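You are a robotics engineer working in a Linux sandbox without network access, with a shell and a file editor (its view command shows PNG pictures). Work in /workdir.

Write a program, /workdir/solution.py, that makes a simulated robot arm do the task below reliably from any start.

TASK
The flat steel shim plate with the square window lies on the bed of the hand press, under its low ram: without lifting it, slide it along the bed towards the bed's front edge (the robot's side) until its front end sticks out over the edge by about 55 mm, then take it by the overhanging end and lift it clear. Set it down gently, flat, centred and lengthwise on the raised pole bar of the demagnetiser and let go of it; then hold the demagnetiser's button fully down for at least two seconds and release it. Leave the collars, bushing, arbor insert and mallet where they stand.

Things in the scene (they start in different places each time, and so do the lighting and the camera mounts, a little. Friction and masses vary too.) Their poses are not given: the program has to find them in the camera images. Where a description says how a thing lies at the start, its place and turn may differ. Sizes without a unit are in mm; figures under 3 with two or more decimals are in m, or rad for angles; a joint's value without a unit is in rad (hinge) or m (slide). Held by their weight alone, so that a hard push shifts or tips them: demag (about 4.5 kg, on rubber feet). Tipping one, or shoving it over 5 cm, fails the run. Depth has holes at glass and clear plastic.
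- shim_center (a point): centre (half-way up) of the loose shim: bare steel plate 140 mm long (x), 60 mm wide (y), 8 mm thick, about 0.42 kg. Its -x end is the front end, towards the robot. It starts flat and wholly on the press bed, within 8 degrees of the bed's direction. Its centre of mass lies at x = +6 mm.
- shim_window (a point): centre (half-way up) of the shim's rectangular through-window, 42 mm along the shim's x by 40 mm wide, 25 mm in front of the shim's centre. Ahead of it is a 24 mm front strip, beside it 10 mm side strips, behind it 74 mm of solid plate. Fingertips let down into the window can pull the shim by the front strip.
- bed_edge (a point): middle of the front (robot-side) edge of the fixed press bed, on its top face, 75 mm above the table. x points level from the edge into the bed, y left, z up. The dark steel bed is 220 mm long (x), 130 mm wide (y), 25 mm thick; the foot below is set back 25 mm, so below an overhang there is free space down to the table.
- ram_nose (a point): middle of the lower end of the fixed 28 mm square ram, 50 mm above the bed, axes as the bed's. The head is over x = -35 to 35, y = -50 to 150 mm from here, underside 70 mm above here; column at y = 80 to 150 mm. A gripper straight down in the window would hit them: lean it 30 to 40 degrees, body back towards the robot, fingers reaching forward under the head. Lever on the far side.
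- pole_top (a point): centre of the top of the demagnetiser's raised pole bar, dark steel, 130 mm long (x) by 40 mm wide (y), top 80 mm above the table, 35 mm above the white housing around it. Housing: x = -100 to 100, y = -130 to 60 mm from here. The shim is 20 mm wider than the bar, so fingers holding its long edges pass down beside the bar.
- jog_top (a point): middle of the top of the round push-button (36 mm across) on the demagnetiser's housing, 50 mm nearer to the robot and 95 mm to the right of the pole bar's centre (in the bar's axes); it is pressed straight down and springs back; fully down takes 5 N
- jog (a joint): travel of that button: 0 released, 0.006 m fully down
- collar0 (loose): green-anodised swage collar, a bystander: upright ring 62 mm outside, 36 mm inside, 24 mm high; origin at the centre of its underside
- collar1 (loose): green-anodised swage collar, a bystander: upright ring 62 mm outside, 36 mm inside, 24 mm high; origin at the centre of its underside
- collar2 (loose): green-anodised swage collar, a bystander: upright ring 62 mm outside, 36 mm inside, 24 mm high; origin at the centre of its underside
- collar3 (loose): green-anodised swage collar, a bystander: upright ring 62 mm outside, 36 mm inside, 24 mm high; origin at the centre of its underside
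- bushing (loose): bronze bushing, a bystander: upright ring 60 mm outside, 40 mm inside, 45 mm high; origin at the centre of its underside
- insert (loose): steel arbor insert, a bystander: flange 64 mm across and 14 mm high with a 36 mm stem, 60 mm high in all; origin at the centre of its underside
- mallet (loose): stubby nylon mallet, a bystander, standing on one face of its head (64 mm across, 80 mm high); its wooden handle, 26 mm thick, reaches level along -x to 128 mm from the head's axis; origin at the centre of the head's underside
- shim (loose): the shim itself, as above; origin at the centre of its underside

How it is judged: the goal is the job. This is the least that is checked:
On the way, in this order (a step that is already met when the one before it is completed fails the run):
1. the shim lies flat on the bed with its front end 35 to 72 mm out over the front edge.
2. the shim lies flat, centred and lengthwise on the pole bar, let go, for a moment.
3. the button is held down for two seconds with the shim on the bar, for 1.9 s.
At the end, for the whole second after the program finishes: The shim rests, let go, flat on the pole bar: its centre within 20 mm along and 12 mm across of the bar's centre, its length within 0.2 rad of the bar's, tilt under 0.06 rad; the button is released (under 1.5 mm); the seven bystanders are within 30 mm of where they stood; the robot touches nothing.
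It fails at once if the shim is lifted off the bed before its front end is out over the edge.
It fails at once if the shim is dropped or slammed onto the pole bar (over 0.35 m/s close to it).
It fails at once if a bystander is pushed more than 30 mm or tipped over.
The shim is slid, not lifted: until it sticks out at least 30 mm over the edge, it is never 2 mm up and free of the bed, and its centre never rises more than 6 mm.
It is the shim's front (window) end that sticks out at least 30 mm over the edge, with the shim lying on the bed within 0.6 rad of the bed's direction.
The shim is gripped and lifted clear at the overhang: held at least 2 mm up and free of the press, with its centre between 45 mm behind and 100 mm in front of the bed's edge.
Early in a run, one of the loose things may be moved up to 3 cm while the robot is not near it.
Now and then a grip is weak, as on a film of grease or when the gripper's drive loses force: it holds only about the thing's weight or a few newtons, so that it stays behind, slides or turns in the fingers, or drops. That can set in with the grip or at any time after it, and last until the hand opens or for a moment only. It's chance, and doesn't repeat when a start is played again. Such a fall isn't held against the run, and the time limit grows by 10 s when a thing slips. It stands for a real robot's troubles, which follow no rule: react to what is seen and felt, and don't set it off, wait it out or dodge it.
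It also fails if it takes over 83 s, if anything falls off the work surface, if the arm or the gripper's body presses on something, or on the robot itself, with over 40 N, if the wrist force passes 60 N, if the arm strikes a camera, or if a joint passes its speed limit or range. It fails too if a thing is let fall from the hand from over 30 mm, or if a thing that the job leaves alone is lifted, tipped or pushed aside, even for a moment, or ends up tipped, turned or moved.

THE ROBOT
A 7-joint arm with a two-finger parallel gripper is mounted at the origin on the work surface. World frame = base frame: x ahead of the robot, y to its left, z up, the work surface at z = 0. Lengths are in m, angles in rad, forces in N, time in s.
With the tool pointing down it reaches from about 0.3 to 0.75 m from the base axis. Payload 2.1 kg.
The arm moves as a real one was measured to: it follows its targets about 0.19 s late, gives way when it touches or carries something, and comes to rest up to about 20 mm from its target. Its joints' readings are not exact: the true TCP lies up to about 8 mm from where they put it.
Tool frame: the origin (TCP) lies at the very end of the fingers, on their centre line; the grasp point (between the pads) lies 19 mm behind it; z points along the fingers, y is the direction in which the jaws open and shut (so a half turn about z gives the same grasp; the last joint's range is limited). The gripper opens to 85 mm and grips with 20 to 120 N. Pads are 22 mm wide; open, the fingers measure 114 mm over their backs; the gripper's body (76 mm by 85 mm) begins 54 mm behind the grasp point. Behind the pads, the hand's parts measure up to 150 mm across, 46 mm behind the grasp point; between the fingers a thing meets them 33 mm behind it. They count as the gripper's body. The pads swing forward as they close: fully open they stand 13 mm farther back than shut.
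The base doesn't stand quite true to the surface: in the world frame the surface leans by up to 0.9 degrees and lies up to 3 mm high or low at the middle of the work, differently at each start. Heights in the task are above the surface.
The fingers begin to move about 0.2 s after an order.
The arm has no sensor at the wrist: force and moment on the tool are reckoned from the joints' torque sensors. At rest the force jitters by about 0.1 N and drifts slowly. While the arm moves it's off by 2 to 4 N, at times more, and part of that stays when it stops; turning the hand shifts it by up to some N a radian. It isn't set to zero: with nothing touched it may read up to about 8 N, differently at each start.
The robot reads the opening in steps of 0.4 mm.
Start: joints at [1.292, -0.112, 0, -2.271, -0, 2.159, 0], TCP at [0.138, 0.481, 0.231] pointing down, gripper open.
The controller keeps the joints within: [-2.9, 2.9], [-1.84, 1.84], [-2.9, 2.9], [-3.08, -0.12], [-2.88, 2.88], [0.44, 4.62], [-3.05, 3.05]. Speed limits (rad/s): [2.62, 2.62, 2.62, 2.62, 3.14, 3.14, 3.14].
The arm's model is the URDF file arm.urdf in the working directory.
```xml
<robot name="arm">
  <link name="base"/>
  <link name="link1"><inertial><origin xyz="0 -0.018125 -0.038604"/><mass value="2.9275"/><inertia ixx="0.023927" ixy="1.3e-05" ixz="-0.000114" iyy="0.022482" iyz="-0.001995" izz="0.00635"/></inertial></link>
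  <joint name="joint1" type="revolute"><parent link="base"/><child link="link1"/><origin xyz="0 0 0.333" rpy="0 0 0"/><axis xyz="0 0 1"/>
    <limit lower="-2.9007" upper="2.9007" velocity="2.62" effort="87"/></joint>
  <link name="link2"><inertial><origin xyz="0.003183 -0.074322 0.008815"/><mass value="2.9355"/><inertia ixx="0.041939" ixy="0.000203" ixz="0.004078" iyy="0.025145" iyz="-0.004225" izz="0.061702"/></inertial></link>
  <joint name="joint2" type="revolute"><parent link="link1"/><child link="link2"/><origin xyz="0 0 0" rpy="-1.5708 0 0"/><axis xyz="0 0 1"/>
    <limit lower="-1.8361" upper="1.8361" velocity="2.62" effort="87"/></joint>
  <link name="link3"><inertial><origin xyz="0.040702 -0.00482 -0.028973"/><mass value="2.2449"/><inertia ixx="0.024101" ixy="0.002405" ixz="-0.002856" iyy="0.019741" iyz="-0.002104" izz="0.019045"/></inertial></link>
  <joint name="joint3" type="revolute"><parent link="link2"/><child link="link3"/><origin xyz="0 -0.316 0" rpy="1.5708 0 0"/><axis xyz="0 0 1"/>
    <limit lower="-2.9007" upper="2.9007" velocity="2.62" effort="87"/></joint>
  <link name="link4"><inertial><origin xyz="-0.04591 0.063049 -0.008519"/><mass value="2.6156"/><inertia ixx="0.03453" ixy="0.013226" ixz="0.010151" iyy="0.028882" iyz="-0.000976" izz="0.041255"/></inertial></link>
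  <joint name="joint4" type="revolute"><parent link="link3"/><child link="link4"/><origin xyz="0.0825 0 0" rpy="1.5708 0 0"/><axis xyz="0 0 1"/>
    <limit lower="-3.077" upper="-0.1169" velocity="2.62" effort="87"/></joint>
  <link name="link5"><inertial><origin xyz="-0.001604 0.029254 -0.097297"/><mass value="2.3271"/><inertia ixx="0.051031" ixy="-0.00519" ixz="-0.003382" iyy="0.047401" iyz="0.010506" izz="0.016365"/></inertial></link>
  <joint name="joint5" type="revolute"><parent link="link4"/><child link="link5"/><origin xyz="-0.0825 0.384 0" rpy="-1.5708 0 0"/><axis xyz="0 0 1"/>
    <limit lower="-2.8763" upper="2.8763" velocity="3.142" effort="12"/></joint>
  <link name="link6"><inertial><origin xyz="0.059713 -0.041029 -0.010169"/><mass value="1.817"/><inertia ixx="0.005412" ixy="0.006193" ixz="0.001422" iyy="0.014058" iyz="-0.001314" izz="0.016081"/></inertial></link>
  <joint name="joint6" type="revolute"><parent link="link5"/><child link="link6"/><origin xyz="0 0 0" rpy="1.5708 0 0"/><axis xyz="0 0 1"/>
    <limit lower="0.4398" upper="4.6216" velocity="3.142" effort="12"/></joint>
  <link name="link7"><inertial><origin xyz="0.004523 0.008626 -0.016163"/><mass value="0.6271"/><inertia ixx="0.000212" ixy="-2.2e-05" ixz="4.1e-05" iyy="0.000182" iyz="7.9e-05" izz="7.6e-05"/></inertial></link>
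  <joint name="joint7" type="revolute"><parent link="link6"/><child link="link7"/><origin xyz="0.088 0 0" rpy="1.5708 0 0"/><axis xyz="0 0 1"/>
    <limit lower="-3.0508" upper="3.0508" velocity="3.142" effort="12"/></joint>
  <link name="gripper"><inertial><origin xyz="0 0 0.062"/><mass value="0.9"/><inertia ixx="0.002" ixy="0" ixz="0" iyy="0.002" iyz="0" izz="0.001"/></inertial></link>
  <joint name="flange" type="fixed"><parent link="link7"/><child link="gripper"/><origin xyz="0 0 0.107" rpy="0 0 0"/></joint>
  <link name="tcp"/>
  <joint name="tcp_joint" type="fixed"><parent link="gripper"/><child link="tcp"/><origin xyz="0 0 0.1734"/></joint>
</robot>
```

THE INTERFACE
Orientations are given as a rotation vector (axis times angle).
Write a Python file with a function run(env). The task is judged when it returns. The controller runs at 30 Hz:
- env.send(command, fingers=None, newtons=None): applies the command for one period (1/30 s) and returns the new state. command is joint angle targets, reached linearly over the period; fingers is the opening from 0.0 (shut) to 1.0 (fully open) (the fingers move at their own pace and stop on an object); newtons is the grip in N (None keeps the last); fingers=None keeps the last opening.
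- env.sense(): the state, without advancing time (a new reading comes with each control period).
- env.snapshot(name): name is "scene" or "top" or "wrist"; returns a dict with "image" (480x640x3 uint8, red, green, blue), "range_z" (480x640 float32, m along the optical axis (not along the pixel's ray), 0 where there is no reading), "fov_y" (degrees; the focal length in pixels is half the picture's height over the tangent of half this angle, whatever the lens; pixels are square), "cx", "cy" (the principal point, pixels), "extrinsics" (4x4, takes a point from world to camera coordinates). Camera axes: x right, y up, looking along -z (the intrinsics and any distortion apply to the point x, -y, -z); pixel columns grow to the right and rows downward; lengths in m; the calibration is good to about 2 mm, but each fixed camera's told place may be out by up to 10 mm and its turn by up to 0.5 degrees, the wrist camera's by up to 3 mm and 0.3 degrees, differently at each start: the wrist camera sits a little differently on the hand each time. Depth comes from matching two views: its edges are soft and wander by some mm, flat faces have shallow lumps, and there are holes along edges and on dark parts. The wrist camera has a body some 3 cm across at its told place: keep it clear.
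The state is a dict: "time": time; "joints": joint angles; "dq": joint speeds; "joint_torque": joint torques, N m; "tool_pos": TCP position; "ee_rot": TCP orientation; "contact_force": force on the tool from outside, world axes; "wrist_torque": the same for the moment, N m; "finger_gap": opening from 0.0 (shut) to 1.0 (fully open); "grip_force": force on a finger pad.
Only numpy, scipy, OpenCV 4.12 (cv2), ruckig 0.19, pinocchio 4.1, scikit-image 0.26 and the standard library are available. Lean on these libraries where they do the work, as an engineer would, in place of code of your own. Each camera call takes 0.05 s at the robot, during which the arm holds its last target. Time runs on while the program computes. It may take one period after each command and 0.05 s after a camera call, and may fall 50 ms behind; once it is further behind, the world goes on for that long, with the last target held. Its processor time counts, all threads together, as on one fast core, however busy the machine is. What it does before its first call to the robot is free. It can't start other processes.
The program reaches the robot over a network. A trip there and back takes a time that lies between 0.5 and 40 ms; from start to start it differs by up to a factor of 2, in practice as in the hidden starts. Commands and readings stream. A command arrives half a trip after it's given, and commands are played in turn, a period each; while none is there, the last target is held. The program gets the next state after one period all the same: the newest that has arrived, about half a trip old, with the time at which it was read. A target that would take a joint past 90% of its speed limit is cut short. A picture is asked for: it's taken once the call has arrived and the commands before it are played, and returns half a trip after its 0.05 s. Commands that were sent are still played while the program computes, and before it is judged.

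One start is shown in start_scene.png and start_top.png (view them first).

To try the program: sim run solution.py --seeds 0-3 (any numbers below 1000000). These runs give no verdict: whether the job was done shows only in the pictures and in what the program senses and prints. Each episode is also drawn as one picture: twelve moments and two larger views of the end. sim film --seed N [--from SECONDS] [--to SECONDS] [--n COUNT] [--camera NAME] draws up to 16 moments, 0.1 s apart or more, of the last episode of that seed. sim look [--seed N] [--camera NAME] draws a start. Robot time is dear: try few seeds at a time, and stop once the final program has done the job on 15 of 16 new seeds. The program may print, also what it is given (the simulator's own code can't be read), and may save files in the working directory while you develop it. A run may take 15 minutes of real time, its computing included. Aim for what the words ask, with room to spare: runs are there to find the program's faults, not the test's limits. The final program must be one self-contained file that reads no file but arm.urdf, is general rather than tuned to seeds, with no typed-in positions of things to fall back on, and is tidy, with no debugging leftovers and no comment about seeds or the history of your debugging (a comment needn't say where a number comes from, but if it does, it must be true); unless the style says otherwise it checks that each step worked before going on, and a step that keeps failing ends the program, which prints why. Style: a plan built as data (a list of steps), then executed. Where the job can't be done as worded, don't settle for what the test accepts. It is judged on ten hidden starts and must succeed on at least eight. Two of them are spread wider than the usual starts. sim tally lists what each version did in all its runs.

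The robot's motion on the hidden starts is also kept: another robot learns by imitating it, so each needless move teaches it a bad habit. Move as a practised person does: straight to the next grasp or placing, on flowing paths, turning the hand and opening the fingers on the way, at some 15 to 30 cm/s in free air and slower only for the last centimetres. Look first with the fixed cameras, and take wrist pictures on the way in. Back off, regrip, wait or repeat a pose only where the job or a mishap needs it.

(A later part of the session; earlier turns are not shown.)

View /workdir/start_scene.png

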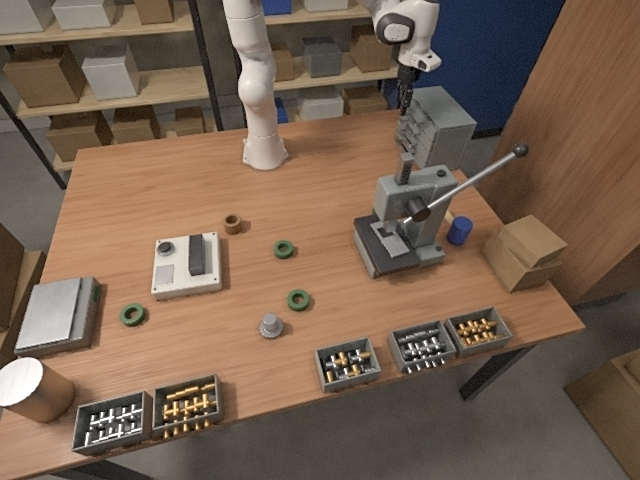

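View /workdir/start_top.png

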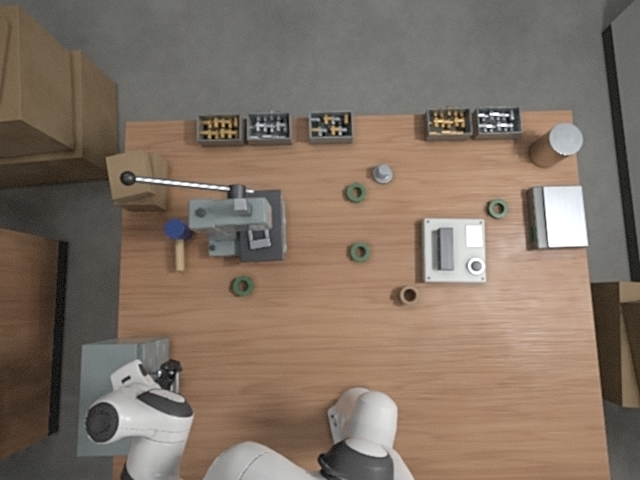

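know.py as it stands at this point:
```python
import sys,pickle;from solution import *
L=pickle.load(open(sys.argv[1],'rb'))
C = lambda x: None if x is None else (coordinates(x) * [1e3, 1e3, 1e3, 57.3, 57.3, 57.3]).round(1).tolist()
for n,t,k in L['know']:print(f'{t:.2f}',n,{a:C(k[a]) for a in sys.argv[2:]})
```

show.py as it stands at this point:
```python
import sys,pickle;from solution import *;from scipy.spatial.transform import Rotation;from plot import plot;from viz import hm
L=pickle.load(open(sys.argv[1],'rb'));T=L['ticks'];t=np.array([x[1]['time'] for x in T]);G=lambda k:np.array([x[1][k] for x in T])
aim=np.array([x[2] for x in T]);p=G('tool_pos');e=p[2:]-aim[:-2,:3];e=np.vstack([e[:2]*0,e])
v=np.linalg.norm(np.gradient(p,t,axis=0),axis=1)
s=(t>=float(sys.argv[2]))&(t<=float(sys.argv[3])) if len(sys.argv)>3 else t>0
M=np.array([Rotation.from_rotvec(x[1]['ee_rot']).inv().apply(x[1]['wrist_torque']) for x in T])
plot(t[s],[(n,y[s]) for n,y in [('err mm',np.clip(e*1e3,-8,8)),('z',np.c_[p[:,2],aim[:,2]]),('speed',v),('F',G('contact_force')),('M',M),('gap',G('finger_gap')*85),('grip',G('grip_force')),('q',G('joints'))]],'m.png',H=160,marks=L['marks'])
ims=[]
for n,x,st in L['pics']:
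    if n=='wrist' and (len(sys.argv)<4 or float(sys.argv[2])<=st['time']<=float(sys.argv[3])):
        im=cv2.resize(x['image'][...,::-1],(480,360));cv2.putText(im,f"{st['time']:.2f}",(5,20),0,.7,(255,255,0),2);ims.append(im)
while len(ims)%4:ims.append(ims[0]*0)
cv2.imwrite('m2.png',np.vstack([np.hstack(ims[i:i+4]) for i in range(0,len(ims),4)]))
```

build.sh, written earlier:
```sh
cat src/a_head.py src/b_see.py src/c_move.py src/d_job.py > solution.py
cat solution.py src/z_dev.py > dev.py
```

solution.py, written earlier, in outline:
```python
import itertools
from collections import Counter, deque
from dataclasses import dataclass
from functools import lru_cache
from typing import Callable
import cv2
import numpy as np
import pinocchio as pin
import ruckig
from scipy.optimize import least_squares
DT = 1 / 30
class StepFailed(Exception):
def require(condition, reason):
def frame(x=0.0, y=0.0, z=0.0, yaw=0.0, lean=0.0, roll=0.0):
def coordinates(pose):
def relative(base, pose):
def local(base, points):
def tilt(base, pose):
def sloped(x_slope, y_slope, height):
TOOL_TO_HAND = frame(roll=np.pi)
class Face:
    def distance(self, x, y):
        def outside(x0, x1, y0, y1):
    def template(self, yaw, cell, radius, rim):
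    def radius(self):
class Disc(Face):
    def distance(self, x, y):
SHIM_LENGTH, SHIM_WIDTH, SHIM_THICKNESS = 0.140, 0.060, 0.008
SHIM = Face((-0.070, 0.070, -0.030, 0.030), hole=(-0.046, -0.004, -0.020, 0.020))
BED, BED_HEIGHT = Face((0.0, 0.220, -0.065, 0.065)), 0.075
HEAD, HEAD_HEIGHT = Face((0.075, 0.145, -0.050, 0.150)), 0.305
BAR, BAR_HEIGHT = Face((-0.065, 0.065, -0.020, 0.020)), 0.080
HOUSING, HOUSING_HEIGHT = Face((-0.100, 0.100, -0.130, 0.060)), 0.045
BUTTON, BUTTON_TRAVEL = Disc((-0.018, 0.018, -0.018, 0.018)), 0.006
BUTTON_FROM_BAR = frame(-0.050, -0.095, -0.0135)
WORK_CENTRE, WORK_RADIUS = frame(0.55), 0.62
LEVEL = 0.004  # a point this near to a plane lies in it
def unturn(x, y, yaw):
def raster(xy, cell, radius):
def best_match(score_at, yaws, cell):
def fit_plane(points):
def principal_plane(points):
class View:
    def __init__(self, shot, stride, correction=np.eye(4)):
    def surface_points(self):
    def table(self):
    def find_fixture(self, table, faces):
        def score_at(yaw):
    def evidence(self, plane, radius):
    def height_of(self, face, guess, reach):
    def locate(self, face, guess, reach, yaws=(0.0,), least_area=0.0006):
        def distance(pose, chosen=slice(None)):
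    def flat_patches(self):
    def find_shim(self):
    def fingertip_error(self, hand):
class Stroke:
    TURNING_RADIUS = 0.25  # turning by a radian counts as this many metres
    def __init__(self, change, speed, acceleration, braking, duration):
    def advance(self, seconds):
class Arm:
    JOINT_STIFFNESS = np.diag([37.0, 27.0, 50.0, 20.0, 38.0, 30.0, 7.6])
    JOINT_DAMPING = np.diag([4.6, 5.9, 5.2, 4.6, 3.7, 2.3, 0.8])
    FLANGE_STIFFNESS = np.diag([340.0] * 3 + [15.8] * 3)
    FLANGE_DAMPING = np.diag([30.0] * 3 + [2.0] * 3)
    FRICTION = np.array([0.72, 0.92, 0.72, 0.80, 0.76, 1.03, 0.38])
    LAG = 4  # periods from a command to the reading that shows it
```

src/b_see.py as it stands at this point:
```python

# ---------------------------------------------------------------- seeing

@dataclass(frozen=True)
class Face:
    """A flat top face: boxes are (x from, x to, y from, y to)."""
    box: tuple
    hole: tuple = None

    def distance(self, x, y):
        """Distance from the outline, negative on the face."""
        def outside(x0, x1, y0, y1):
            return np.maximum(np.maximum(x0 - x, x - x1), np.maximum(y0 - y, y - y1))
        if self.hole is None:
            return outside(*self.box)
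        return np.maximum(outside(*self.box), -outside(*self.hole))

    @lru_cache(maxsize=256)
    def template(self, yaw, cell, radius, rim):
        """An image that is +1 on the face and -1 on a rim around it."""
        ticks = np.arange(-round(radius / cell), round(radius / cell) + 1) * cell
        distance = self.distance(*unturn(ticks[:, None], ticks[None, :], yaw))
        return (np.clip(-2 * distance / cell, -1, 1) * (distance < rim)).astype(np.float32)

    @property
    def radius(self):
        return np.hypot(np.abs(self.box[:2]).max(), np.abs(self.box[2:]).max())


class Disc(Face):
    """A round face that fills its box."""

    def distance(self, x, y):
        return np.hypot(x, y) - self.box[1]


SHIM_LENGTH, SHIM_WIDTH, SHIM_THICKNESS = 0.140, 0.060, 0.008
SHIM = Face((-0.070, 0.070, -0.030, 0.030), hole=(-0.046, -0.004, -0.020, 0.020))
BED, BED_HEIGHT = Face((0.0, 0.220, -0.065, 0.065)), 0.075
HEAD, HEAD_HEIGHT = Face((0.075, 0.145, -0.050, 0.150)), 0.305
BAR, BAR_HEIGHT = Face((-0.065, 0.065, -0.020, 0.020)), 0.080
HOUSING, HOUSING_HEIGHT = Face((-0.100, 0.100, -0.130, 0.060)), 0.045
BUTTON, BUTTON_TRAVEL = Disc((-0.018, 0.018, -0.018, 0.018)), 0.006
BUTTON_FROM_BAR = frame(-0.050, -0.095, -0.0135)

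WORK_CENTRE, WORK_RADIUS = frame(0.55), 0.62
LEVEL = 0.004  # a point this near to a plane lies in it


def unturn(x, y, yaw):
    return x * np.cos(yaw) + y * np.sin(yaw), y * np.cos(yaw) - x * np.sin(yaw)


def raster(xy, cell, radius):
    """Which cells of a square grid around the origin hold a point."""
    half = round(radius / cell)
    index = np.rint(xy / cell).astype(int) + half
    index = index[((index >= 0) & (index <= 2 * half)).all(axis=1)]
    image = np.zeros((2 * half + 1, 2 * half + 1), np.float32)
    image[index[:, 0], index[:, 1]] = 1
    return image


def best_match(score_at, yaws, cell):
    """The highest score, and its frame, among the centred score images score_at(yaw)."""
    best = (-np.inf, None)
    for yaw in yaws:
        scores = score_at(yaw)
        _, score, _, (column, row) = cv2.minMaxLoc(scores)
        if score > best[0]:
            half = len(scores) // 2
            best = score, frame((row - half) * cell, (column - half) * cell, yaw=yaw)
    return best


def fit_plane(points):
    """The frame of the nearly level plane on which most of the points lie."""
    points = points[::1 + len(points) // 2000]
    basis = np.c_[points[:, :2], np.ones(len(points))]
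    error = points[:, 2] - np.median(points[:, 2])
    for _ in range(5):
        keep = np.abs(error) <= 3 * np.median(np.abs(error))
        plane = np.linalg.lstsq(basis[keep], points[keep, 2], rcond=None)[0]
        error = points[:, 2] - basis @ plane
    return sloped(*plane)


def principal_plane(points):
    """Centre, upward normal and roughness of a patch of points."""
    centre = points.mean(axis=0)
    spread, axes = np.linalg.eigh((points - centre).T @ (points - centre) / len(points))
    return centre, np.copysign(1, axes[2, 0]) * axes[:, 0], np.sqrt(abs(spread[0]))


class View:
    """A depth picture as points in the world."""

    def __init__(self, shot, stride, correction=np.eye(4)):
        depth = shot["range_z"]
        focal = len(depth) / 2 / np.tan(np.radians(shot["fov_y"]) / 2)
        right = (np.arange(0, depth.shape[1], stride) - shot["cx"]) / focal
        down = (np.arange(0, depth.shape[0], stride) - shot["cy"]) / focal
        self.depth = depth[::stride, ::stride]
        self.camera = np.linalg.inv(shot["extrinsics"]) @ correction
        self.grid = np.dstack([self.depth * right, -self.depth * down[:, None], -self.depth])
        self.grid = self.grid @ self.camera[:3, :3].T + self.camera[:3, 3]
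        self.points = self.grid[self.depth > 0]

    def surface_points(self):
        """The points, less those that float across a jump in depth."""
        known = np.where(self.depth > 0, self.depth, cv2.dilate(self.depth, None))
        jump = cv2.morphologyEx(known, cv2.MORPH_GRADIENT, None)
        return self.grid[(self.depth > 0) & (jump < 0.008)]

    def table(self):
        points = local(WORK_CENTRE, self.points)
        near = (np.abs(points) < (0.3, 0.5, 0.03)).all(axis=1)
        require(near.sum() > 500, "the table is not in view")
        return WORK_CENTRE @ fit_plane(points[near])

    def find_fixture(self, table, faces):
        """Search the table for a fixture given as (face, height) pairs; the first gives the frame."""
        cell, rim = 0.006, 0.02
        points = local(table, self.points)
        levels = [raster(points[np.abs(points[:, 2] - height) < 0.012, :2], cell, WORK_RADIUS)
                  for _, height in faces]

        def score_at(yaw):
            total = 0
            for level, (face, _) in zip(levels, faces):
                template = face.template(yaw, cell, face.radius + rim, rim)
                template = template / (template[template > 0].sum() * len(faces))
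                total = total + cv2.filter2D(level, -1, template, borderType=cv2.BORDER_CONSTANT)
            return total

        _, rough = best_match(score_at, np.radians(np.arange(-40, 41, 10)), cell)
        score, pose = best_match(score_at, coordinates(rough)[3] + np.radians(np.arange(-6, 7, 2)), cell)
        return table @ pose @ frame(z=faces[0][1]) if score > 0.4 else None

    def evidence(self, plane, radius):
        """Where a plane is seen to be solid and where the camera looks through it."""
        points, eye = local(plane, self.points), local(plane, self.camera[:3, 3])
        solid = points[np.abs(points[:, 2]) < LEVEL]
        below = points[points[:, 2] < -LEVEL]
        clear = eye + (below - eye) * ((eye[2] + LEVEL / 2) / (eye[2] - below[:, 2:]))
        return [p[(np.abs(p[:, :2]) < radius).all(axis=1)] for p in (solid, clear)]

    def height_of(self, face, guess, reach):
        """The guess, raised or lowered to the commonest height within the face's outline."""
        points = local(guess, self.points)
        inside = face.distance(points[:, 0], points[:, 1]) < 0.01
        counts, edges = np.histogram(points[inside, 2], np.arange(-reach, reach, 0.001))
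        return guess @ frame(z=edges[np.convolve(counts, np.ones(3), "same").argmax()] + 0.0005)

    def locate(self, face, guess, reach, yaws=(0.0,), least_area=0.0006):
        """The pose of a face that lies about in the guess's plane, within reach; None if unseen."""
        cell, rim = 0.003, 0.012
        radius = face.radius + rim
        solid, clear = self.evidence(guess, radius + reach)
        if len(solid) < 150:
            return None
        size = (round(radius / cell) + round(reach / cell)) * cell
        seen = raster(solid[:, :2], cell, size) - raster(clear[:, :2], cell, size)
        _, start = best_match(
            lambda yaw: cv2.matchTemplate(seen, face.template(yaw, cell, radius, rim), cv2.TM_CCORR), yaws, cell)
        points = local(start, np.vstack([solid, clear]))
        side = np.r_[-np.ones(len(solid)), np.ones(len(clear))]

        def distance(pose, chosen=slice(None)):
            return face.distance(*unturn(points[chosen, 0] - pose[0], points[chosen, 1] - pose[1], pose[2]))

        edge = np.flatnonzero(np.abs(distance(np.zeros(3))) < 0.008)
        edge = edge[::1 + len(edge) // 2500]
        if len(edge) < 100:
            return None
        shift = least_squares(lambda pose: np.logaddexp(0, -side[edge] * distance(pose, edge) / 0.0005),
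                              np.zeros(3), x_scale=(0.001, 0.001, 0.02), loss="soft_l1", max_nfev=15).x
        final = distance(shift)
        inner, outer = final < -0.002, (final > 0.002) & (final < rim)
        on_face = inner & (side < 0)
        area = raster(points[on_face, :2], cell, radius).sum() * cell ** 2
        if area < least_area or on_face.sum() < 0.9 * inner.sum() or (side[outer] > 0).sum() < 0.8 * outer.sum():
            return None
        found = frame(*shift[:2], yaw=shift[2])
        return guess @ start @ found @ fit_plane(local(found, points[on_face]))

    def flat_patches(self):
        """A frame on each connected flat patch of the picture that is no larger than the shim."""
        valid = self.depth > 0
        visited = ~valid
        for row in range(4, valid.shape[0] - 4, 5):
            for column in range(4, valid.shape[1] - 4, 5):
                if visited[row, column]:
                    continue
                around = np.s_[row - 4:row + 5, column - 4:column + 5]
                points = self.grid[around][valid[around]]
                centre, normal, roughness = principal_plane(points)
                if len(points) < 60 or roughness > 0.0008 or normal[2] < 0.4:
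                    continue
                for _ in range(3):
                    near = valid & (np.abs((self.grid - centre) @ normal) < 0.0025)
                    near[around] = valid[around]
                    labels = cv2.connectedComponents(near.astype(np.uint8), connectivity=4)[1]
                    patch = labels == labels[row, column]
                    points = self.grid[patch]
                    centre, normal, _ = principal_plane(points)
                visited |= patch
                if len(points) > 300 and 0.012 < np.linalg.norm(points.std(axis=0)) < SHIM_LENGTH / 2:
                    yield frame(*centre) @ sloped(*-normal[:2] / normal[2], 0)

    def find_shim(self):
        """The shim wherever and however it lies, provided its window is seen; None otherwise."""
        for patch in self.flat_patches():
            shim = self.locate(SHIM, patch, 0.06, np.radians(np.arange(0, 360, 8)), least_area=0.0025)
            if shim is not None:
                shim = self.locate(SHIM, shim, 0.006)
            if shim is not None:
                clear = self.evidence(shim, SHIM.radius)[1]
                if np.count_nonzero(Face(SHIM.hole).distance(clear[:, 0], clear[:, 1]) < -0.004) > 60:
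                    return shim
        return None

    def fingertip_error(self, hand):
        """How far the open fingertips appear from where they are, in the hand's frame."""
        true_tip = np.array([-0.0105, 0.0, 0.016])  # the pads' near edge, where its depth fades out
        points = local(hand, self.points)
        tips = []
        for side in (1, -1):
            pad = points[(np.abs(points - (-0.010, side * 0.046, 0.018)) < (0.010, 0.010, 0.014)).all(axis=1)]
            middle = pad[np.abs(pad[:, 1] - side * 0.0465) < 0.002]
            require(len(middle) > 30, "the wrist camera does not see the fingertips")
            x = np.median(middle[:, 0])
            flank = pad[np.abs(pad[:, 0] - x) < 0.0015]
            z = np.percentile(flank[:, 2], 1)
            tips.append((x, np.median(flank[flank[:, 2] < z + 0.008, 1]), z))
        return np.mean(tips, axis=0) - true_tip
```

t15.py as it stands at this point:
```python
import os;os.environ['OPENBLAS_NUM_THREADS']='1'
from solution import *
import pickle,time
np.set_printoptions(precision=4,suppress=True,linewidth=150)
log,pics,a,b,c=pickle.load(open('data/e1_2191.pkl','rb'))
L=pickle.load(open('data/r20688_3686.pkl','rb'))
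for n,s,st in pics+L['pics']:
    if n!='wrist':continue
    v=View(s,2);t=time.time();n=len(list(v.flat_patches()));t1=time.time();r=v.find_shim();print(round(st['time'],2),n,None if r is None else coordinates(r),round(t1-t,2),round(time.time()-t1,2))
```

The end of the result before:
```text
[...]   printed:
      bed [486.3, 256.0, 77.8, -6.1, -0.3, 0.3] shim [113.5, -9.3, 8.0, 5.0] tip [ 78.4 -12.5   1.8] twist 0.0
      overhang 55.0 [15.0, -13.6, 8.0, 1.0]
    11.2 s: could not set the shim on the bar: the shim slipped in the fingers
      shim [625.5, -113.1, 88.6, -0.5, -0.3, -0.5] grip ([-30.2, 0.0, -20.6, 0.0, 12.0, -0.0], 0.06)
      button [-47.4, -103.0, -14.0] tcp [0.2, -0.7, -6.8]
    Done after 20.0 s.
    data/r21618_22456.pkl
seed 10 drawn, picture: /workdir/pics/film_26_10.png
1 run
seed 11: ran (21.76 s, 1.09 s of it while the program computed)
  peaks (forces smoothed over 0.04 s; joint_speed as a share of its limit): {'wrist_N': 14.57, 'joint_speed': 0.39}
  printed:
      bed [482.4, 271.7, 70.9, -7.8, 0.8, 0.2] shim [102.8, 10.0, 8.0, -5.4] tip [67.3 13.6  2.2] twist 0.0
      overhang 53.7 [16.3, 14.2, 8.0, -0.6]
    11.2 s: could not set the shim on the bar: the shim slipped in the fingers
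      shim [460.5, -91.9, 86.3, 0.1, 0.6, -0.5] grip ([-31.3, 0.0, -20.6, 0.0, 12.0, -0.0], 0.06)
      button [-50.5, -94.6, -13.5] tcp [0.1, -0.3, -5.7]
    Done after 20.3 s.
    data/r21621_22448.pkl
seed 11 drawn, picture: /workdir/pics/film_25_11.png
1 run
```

```bash
cd /workdir; python know.py data/r21618_22456.pkl bar button| tail -10;python know.py data/r21631_22451.pkl bar button| tail -7; python show.py data/r21631_22451.pkl 9 27; cp m2.png m4.png; python show.py data/r21618_22456.pkl 9.5 21; sim film --seed 10 --from 10.5 --to 13.5 --n 16 --camera wrist
```

View /workdir/m.png

View /workdir/m2.png

View /workdir/m4.png

```text
10.57 carry {'bar': [619.6, -112.2, 82.1, -5.0, -0.2, -0.2], 'button': None}
11.19 set_down {'bar': [619.6, -112.2, 82.1, -5.0, -0.2, -0.2], 'button': None}
12.59 put_down {'bar': [619.6, -112.2, 82.1, -5.0, -0.2, -0.2], 'button': None}
13.03 free_hand {'bar': [619.6, -112.2, 82.1, -5.0, -0.2, -0.2], 'button': None}
13.03 search {'bar': [619.6, -112.2, 82.1, -5.0, -0.2, -0.2], 'button': None}
13.03 choose_way_on {'bar': [619.6, -112.2, 82.1, -5.0, -0.2, -0.2], 'button': None}
14.22 rise_over_shim {'bar': [619.6, -112.2, 82.1, -5.0, -0.2, -0.2], 'button': None}
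15.56 reach_button {'bar': [619.6, -112.2, 82.1, -5.0, -0.2, -0.2], 'button': [563.3, -210.8, 68.7, -5.0, -0.2, -0.2]}
18.99 hold_button {'bar': [619.6, -112.2, 82.1, -5.0, -0.2, -0.2], 'button': [563.3, -210.8, 68.7, -5.0, -0.2, -0.2]}
20.02 release_button {'bar': [619.6, -112.2, 82.1, -5.0, -0.2, -0.2], 'button': [563.3, -210.8, 68.7, -5.0, -0.2, -0.2]}
15.53 lift {'bar': [586.6, -284.4, 82.9, -10.0, -0.5, -0.5], 'button': None}
17.96 carry {'bar': [599.2, -282.4, 82.7, -10.1, -0.4, -1.2], 'button': None}
19.62 set_down {'bar': [598.9, -283.9, 82.1, -8.4, -0.8, -1.5], 'button': None}
20.57 let_go {'bar': [598.9, -283.9, 82.1, -8.4, -0.8, -1.5], 'button': None}
21.94 reach_button {'bar': [598.9, -283.9, 82.1, -8.4, -0.8, -1.5], 'button': [533.2, -366.7, 71.5, -8.4, -0.8, -1.5]}
25.41 hold_button {'bar': [598.9, -283.9, 82.1, -8.4, -0.8, -1.5], 'button': [533.2, -366.7, 71.5, -8.4, -0.8, -1.5]}
26.44 release_button {'bar': [598.9, -283.9, 82.1, -8.4, -0.8, -1.5], 'button': [533.2, -366.7, 71.5, -8.4, -0.8, -1.5]}
picture: /workdir/pics/part_2_10.png
```

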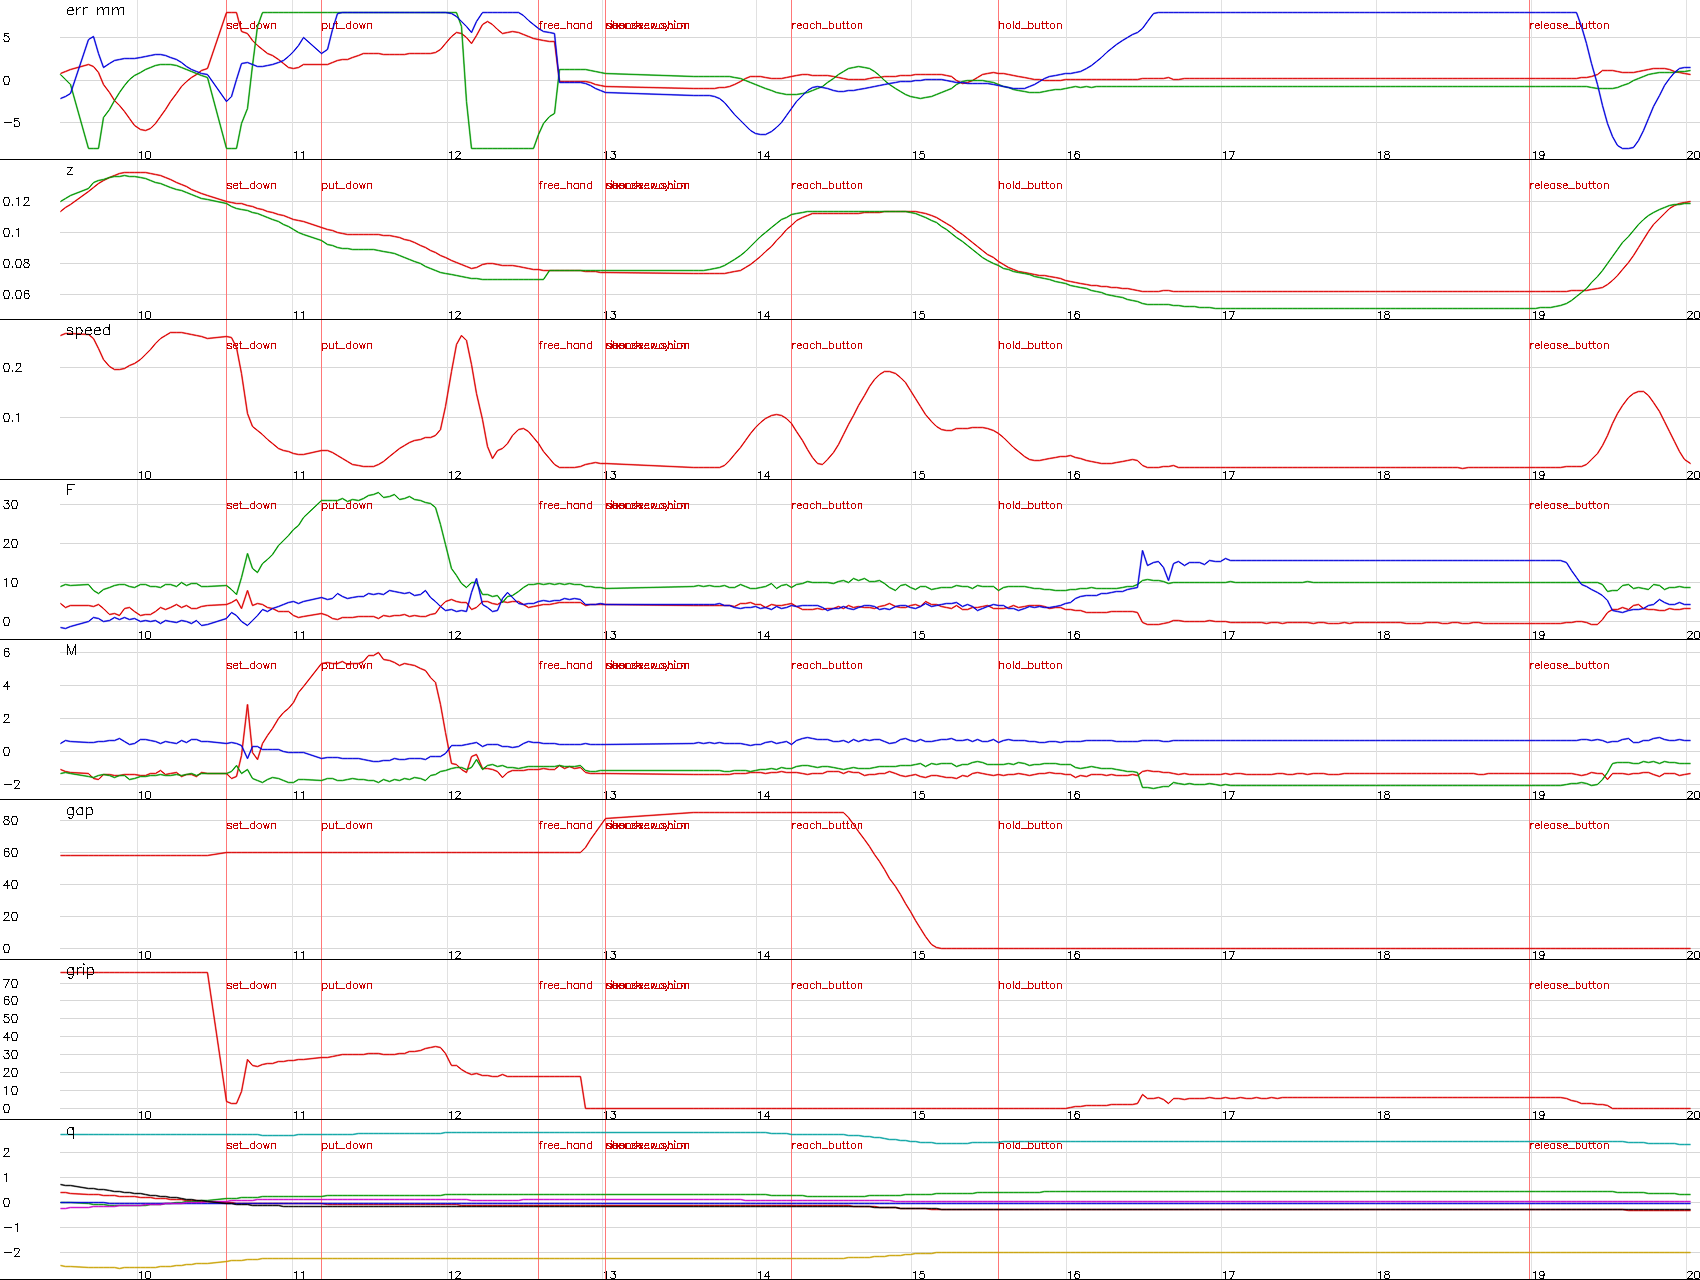

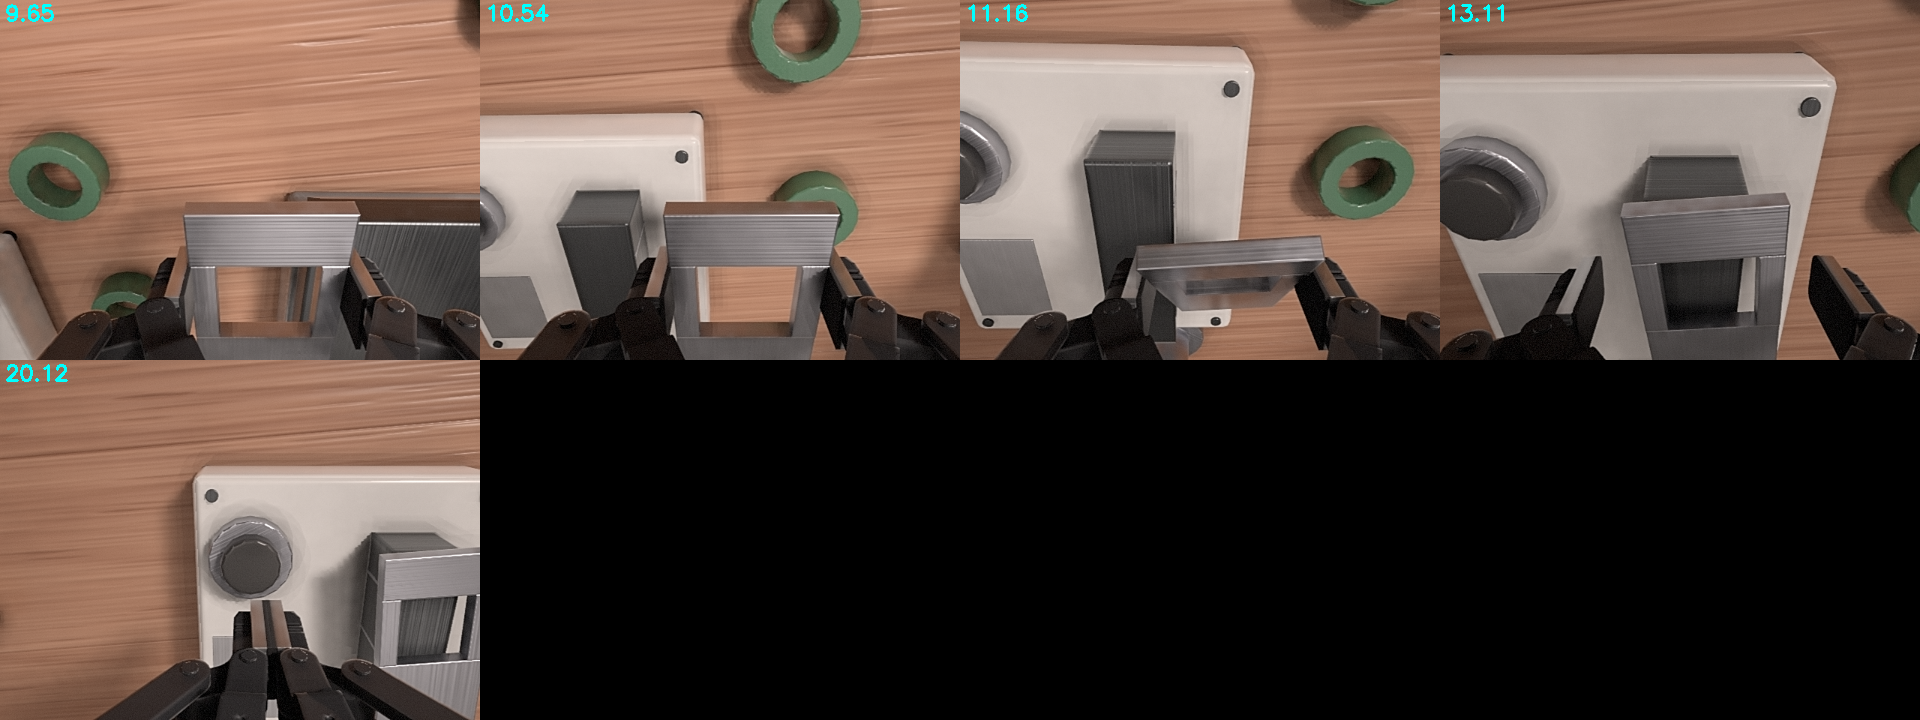

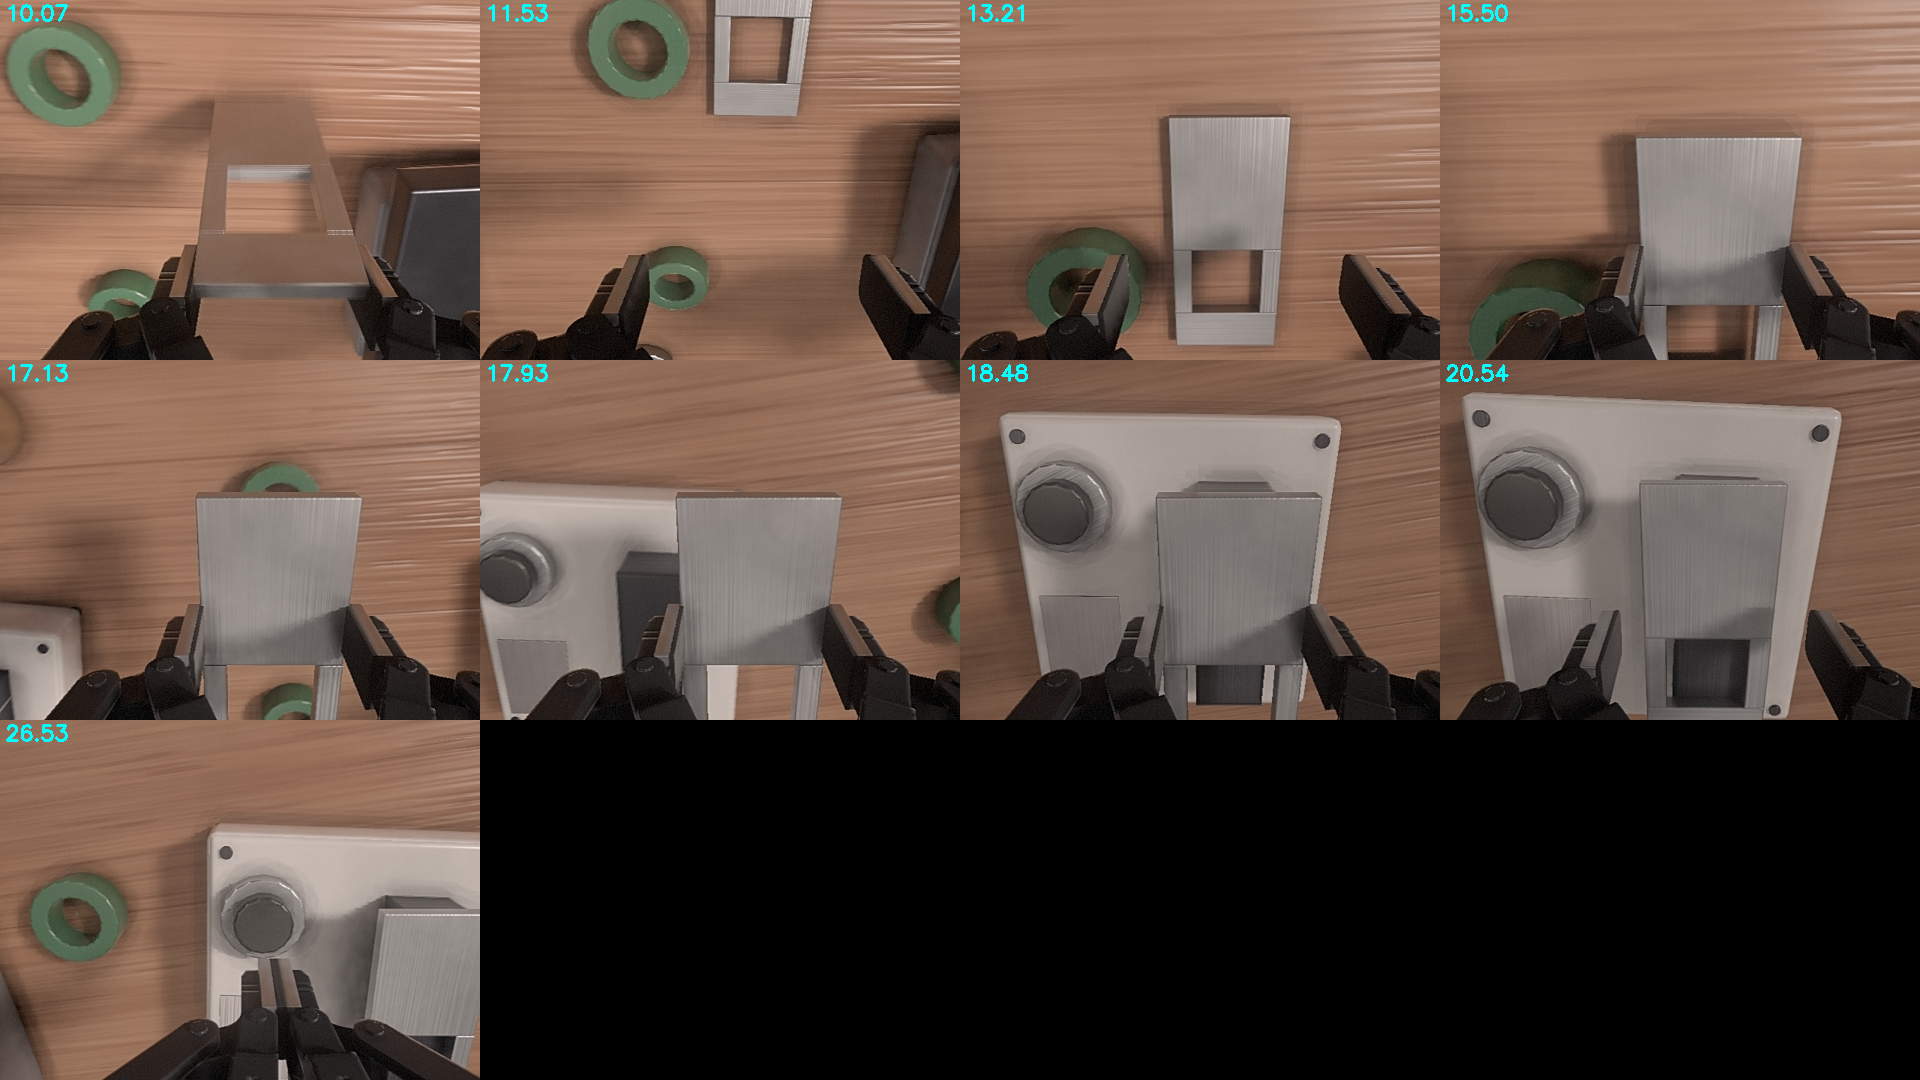

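```bash
cd /workdir; python - <<'E'
s=open('src/b_see.py').read()
s=s.replace("""        found = frame(*shift[:2], yaw=shift[2])
""","""        # The edges seen must pin the face down both ways: any nudge has to contradict them.
        misfits = [np.count_nonzero(side[edge] * distance(shift + (x, y, 0), edge) < 0)
                   for x, y in ((0, 0), (0.004, 0), (-0.004, 0), (0, 0.004), (0, -0.004))]
        if min(misfits[1:]) < misfits[0] + 0.01 * len(edge):
            return None
        found = frame(*shift[:2], yaw=shift[2])
""")
open('src/b_see.py','w').write(s)
E
sh build.sh; cat > t16.py <<'E'
import os;os.environ['OPENBLAS_NUM_THREADS']='1'
from solution import *
import pickle,time,glob
C = lambda x: None if x is None else (coordinates(x) * [1e3, 1e3, 1e3, 57.3, 57.3, 57.3]).round(1).tolist()
for f in ('r21618_22456','r21631_22451','r21199_9995','r21344_13421','r21406_15613','r21196_9996'):
    L=pickle.load(open(f'data/{f}.pkl','rb'));k=L['know'][-1][2];bar=k['bar'];print(f)
    for n,s,st in L['pics']:
        if n!='wrist':continue
        v=View(s,2,k['correction']);hand=v.camera@np.linalg.inv(k['mount'])
        if np.linalg.norm((hand-bar)[:2,3])>.3:continue
        g=bar@frame(.01,-.012,-.035,.03);t=time.time()
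        h=v.locate(HOUSING,v.height_of(HOUSING,g,.02),.06);t=time.time()-t;b=v.locate(BAR,v.height_of(BAR,bar,.006),.024)
        print(' ',round(st['time'],1),'H',None if h is None else C(relative(bar,h@frame(z=.035))),'B',None if b is None else C(relative(bar,b)),round(t,3))
E
python t16.py
```

```text
r21618_22456
  10.5 H [1.5, 0.1, 0.3, 1.0, 0.4, -0.3] B [0.1, 0.5, 0.0, 0.6, -0.0, 0.1] 0.026
  11.2 H [0.9, -1.5, -0.5, 1.6, 0.3, -0.4] B [0.4, -0.7, -0.7, 1.0, 0.1, -0.3] 0.019
  13.1 H [3.1, -9.3, -1.3, 0.5, 0.1, -0.4] B [1.3, -8.4, -1.4, 1.0, 0.2, -0.2] 0.021
  20.1 H [3.0, -10.9, -3.5, -0.4, 0.0, -0.6] B None 0.024
r21631_22451
  17.1 H [2.0, 3.2, 3.0, -1.7, 0.8, 0.1] B None 0.015
  17.9 H [2.1, 3.1, 0.7, -2.5, 0.6, 0.0] B [0.2, 1.7, 0.6, -2.1, 0.3, 0.2] 0.019
  18.5 H [1.3, 1.9, 0.1, -2.0, 0.6, 0.1] B [0.8, 0.4, 0.0, -0.2, -0.0, -0.0] 0.023
  20.5 H [1.4, 2.2, -0.2, -2.0, 0.5, -0.0] B None 0.019
  26.5 H [0.7, 2.5, -2.1, -2.0, 0.2, 0.0] B None 0.023
r21199_9995
  11.2 H [4.2, -4.6, 2.0, 1.8, 0.7, -0.1] B [3.2, -4.8, 1.7, 1.0, 0.3, 0.1] 0.019
  11.8 H [3.6, -4.2, 0.5, 2.1, 0.5, -0.2] B [2.8, -5.3, 0.3, 0.8, 0.3, -0.0] 0.019
  13.4 H [3.5, -5.0, 0.1, 1.8, 0.3, -0.2] B None 0.02
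  20.5 H [3.0, -5.7, -2.6, 1.3, 0.1, -0.4] B None 0.021
r21344_13421
  11.3 H [1.9, -1.2, 1.3, -0.4, 0.3, -0.1] B [0.9, 0.1, 1.2, 0.3, 0.2, -0.0] 0.02
  11.9 H [1.0, 1.1, 0.2, 0.9, 0.2, -0.1] B [-0.0, -0.0, -0.0, 0.0, 0.0, -0.0] 0.019
  13.8 H [0.9, 0.2, -0.1, 0.4, 0.1, -0.1] B None 0.026
  19.7 H [0.6, 0.1, -2.0, 0.2, -0.0, -0.2] B None 0.025
r21406_15613
  11.3 H [1.2, -2.1, 1.3, -1.1, 0.2, 0.1] B [-0.1, 1.2, 1.0, 0.6, 0.1, 0.3] 0.022
  11.9 H [0.8, 1.7, 0.4, 1.1, 0.2, -0.0] B [-0.0, 0.2, 0.0, 0.6, -0.0, 0.0] 0.024
  13.9 H [0.7, 0.8, 0.1, 0.9, 0.1, 0.0] B None 0.022
  19.9 H [0.7, -0.4, -1.5, 0.2, -0.1, -0.2] B None 0.022
r21196_9996
  2.6 H None B None 0.015
  3.5 H None B None 0.012
  7.1 H None B None 0.013
  9.1 H None B None 0.013
  9.9 H [-1.4, 0.7, 0.6, -0.0, 0.3, -0.4] B None 0.018
  10.4 H [-1.9, -1.6, 0.3, -0.2, 0.2, 0.0] B [0.7, -0.2, 0.2, -0.0, 0.1, 0.0] 0.019
  11.1 H [0.5, 0.3, 0.3, 0.6, 0.3, 0.0] B [-0.0, 0.0, -0.0, -0.0, 0.0, -0.1] 0.021
  12.8 H [0.4, -0.4, 0.0, 0.1, 0.1, 0.1] B None 0.02
  18.6 H [0.5, -1.6, -1.5, -0.1, -0.0, -0.3] B None 0.02
```

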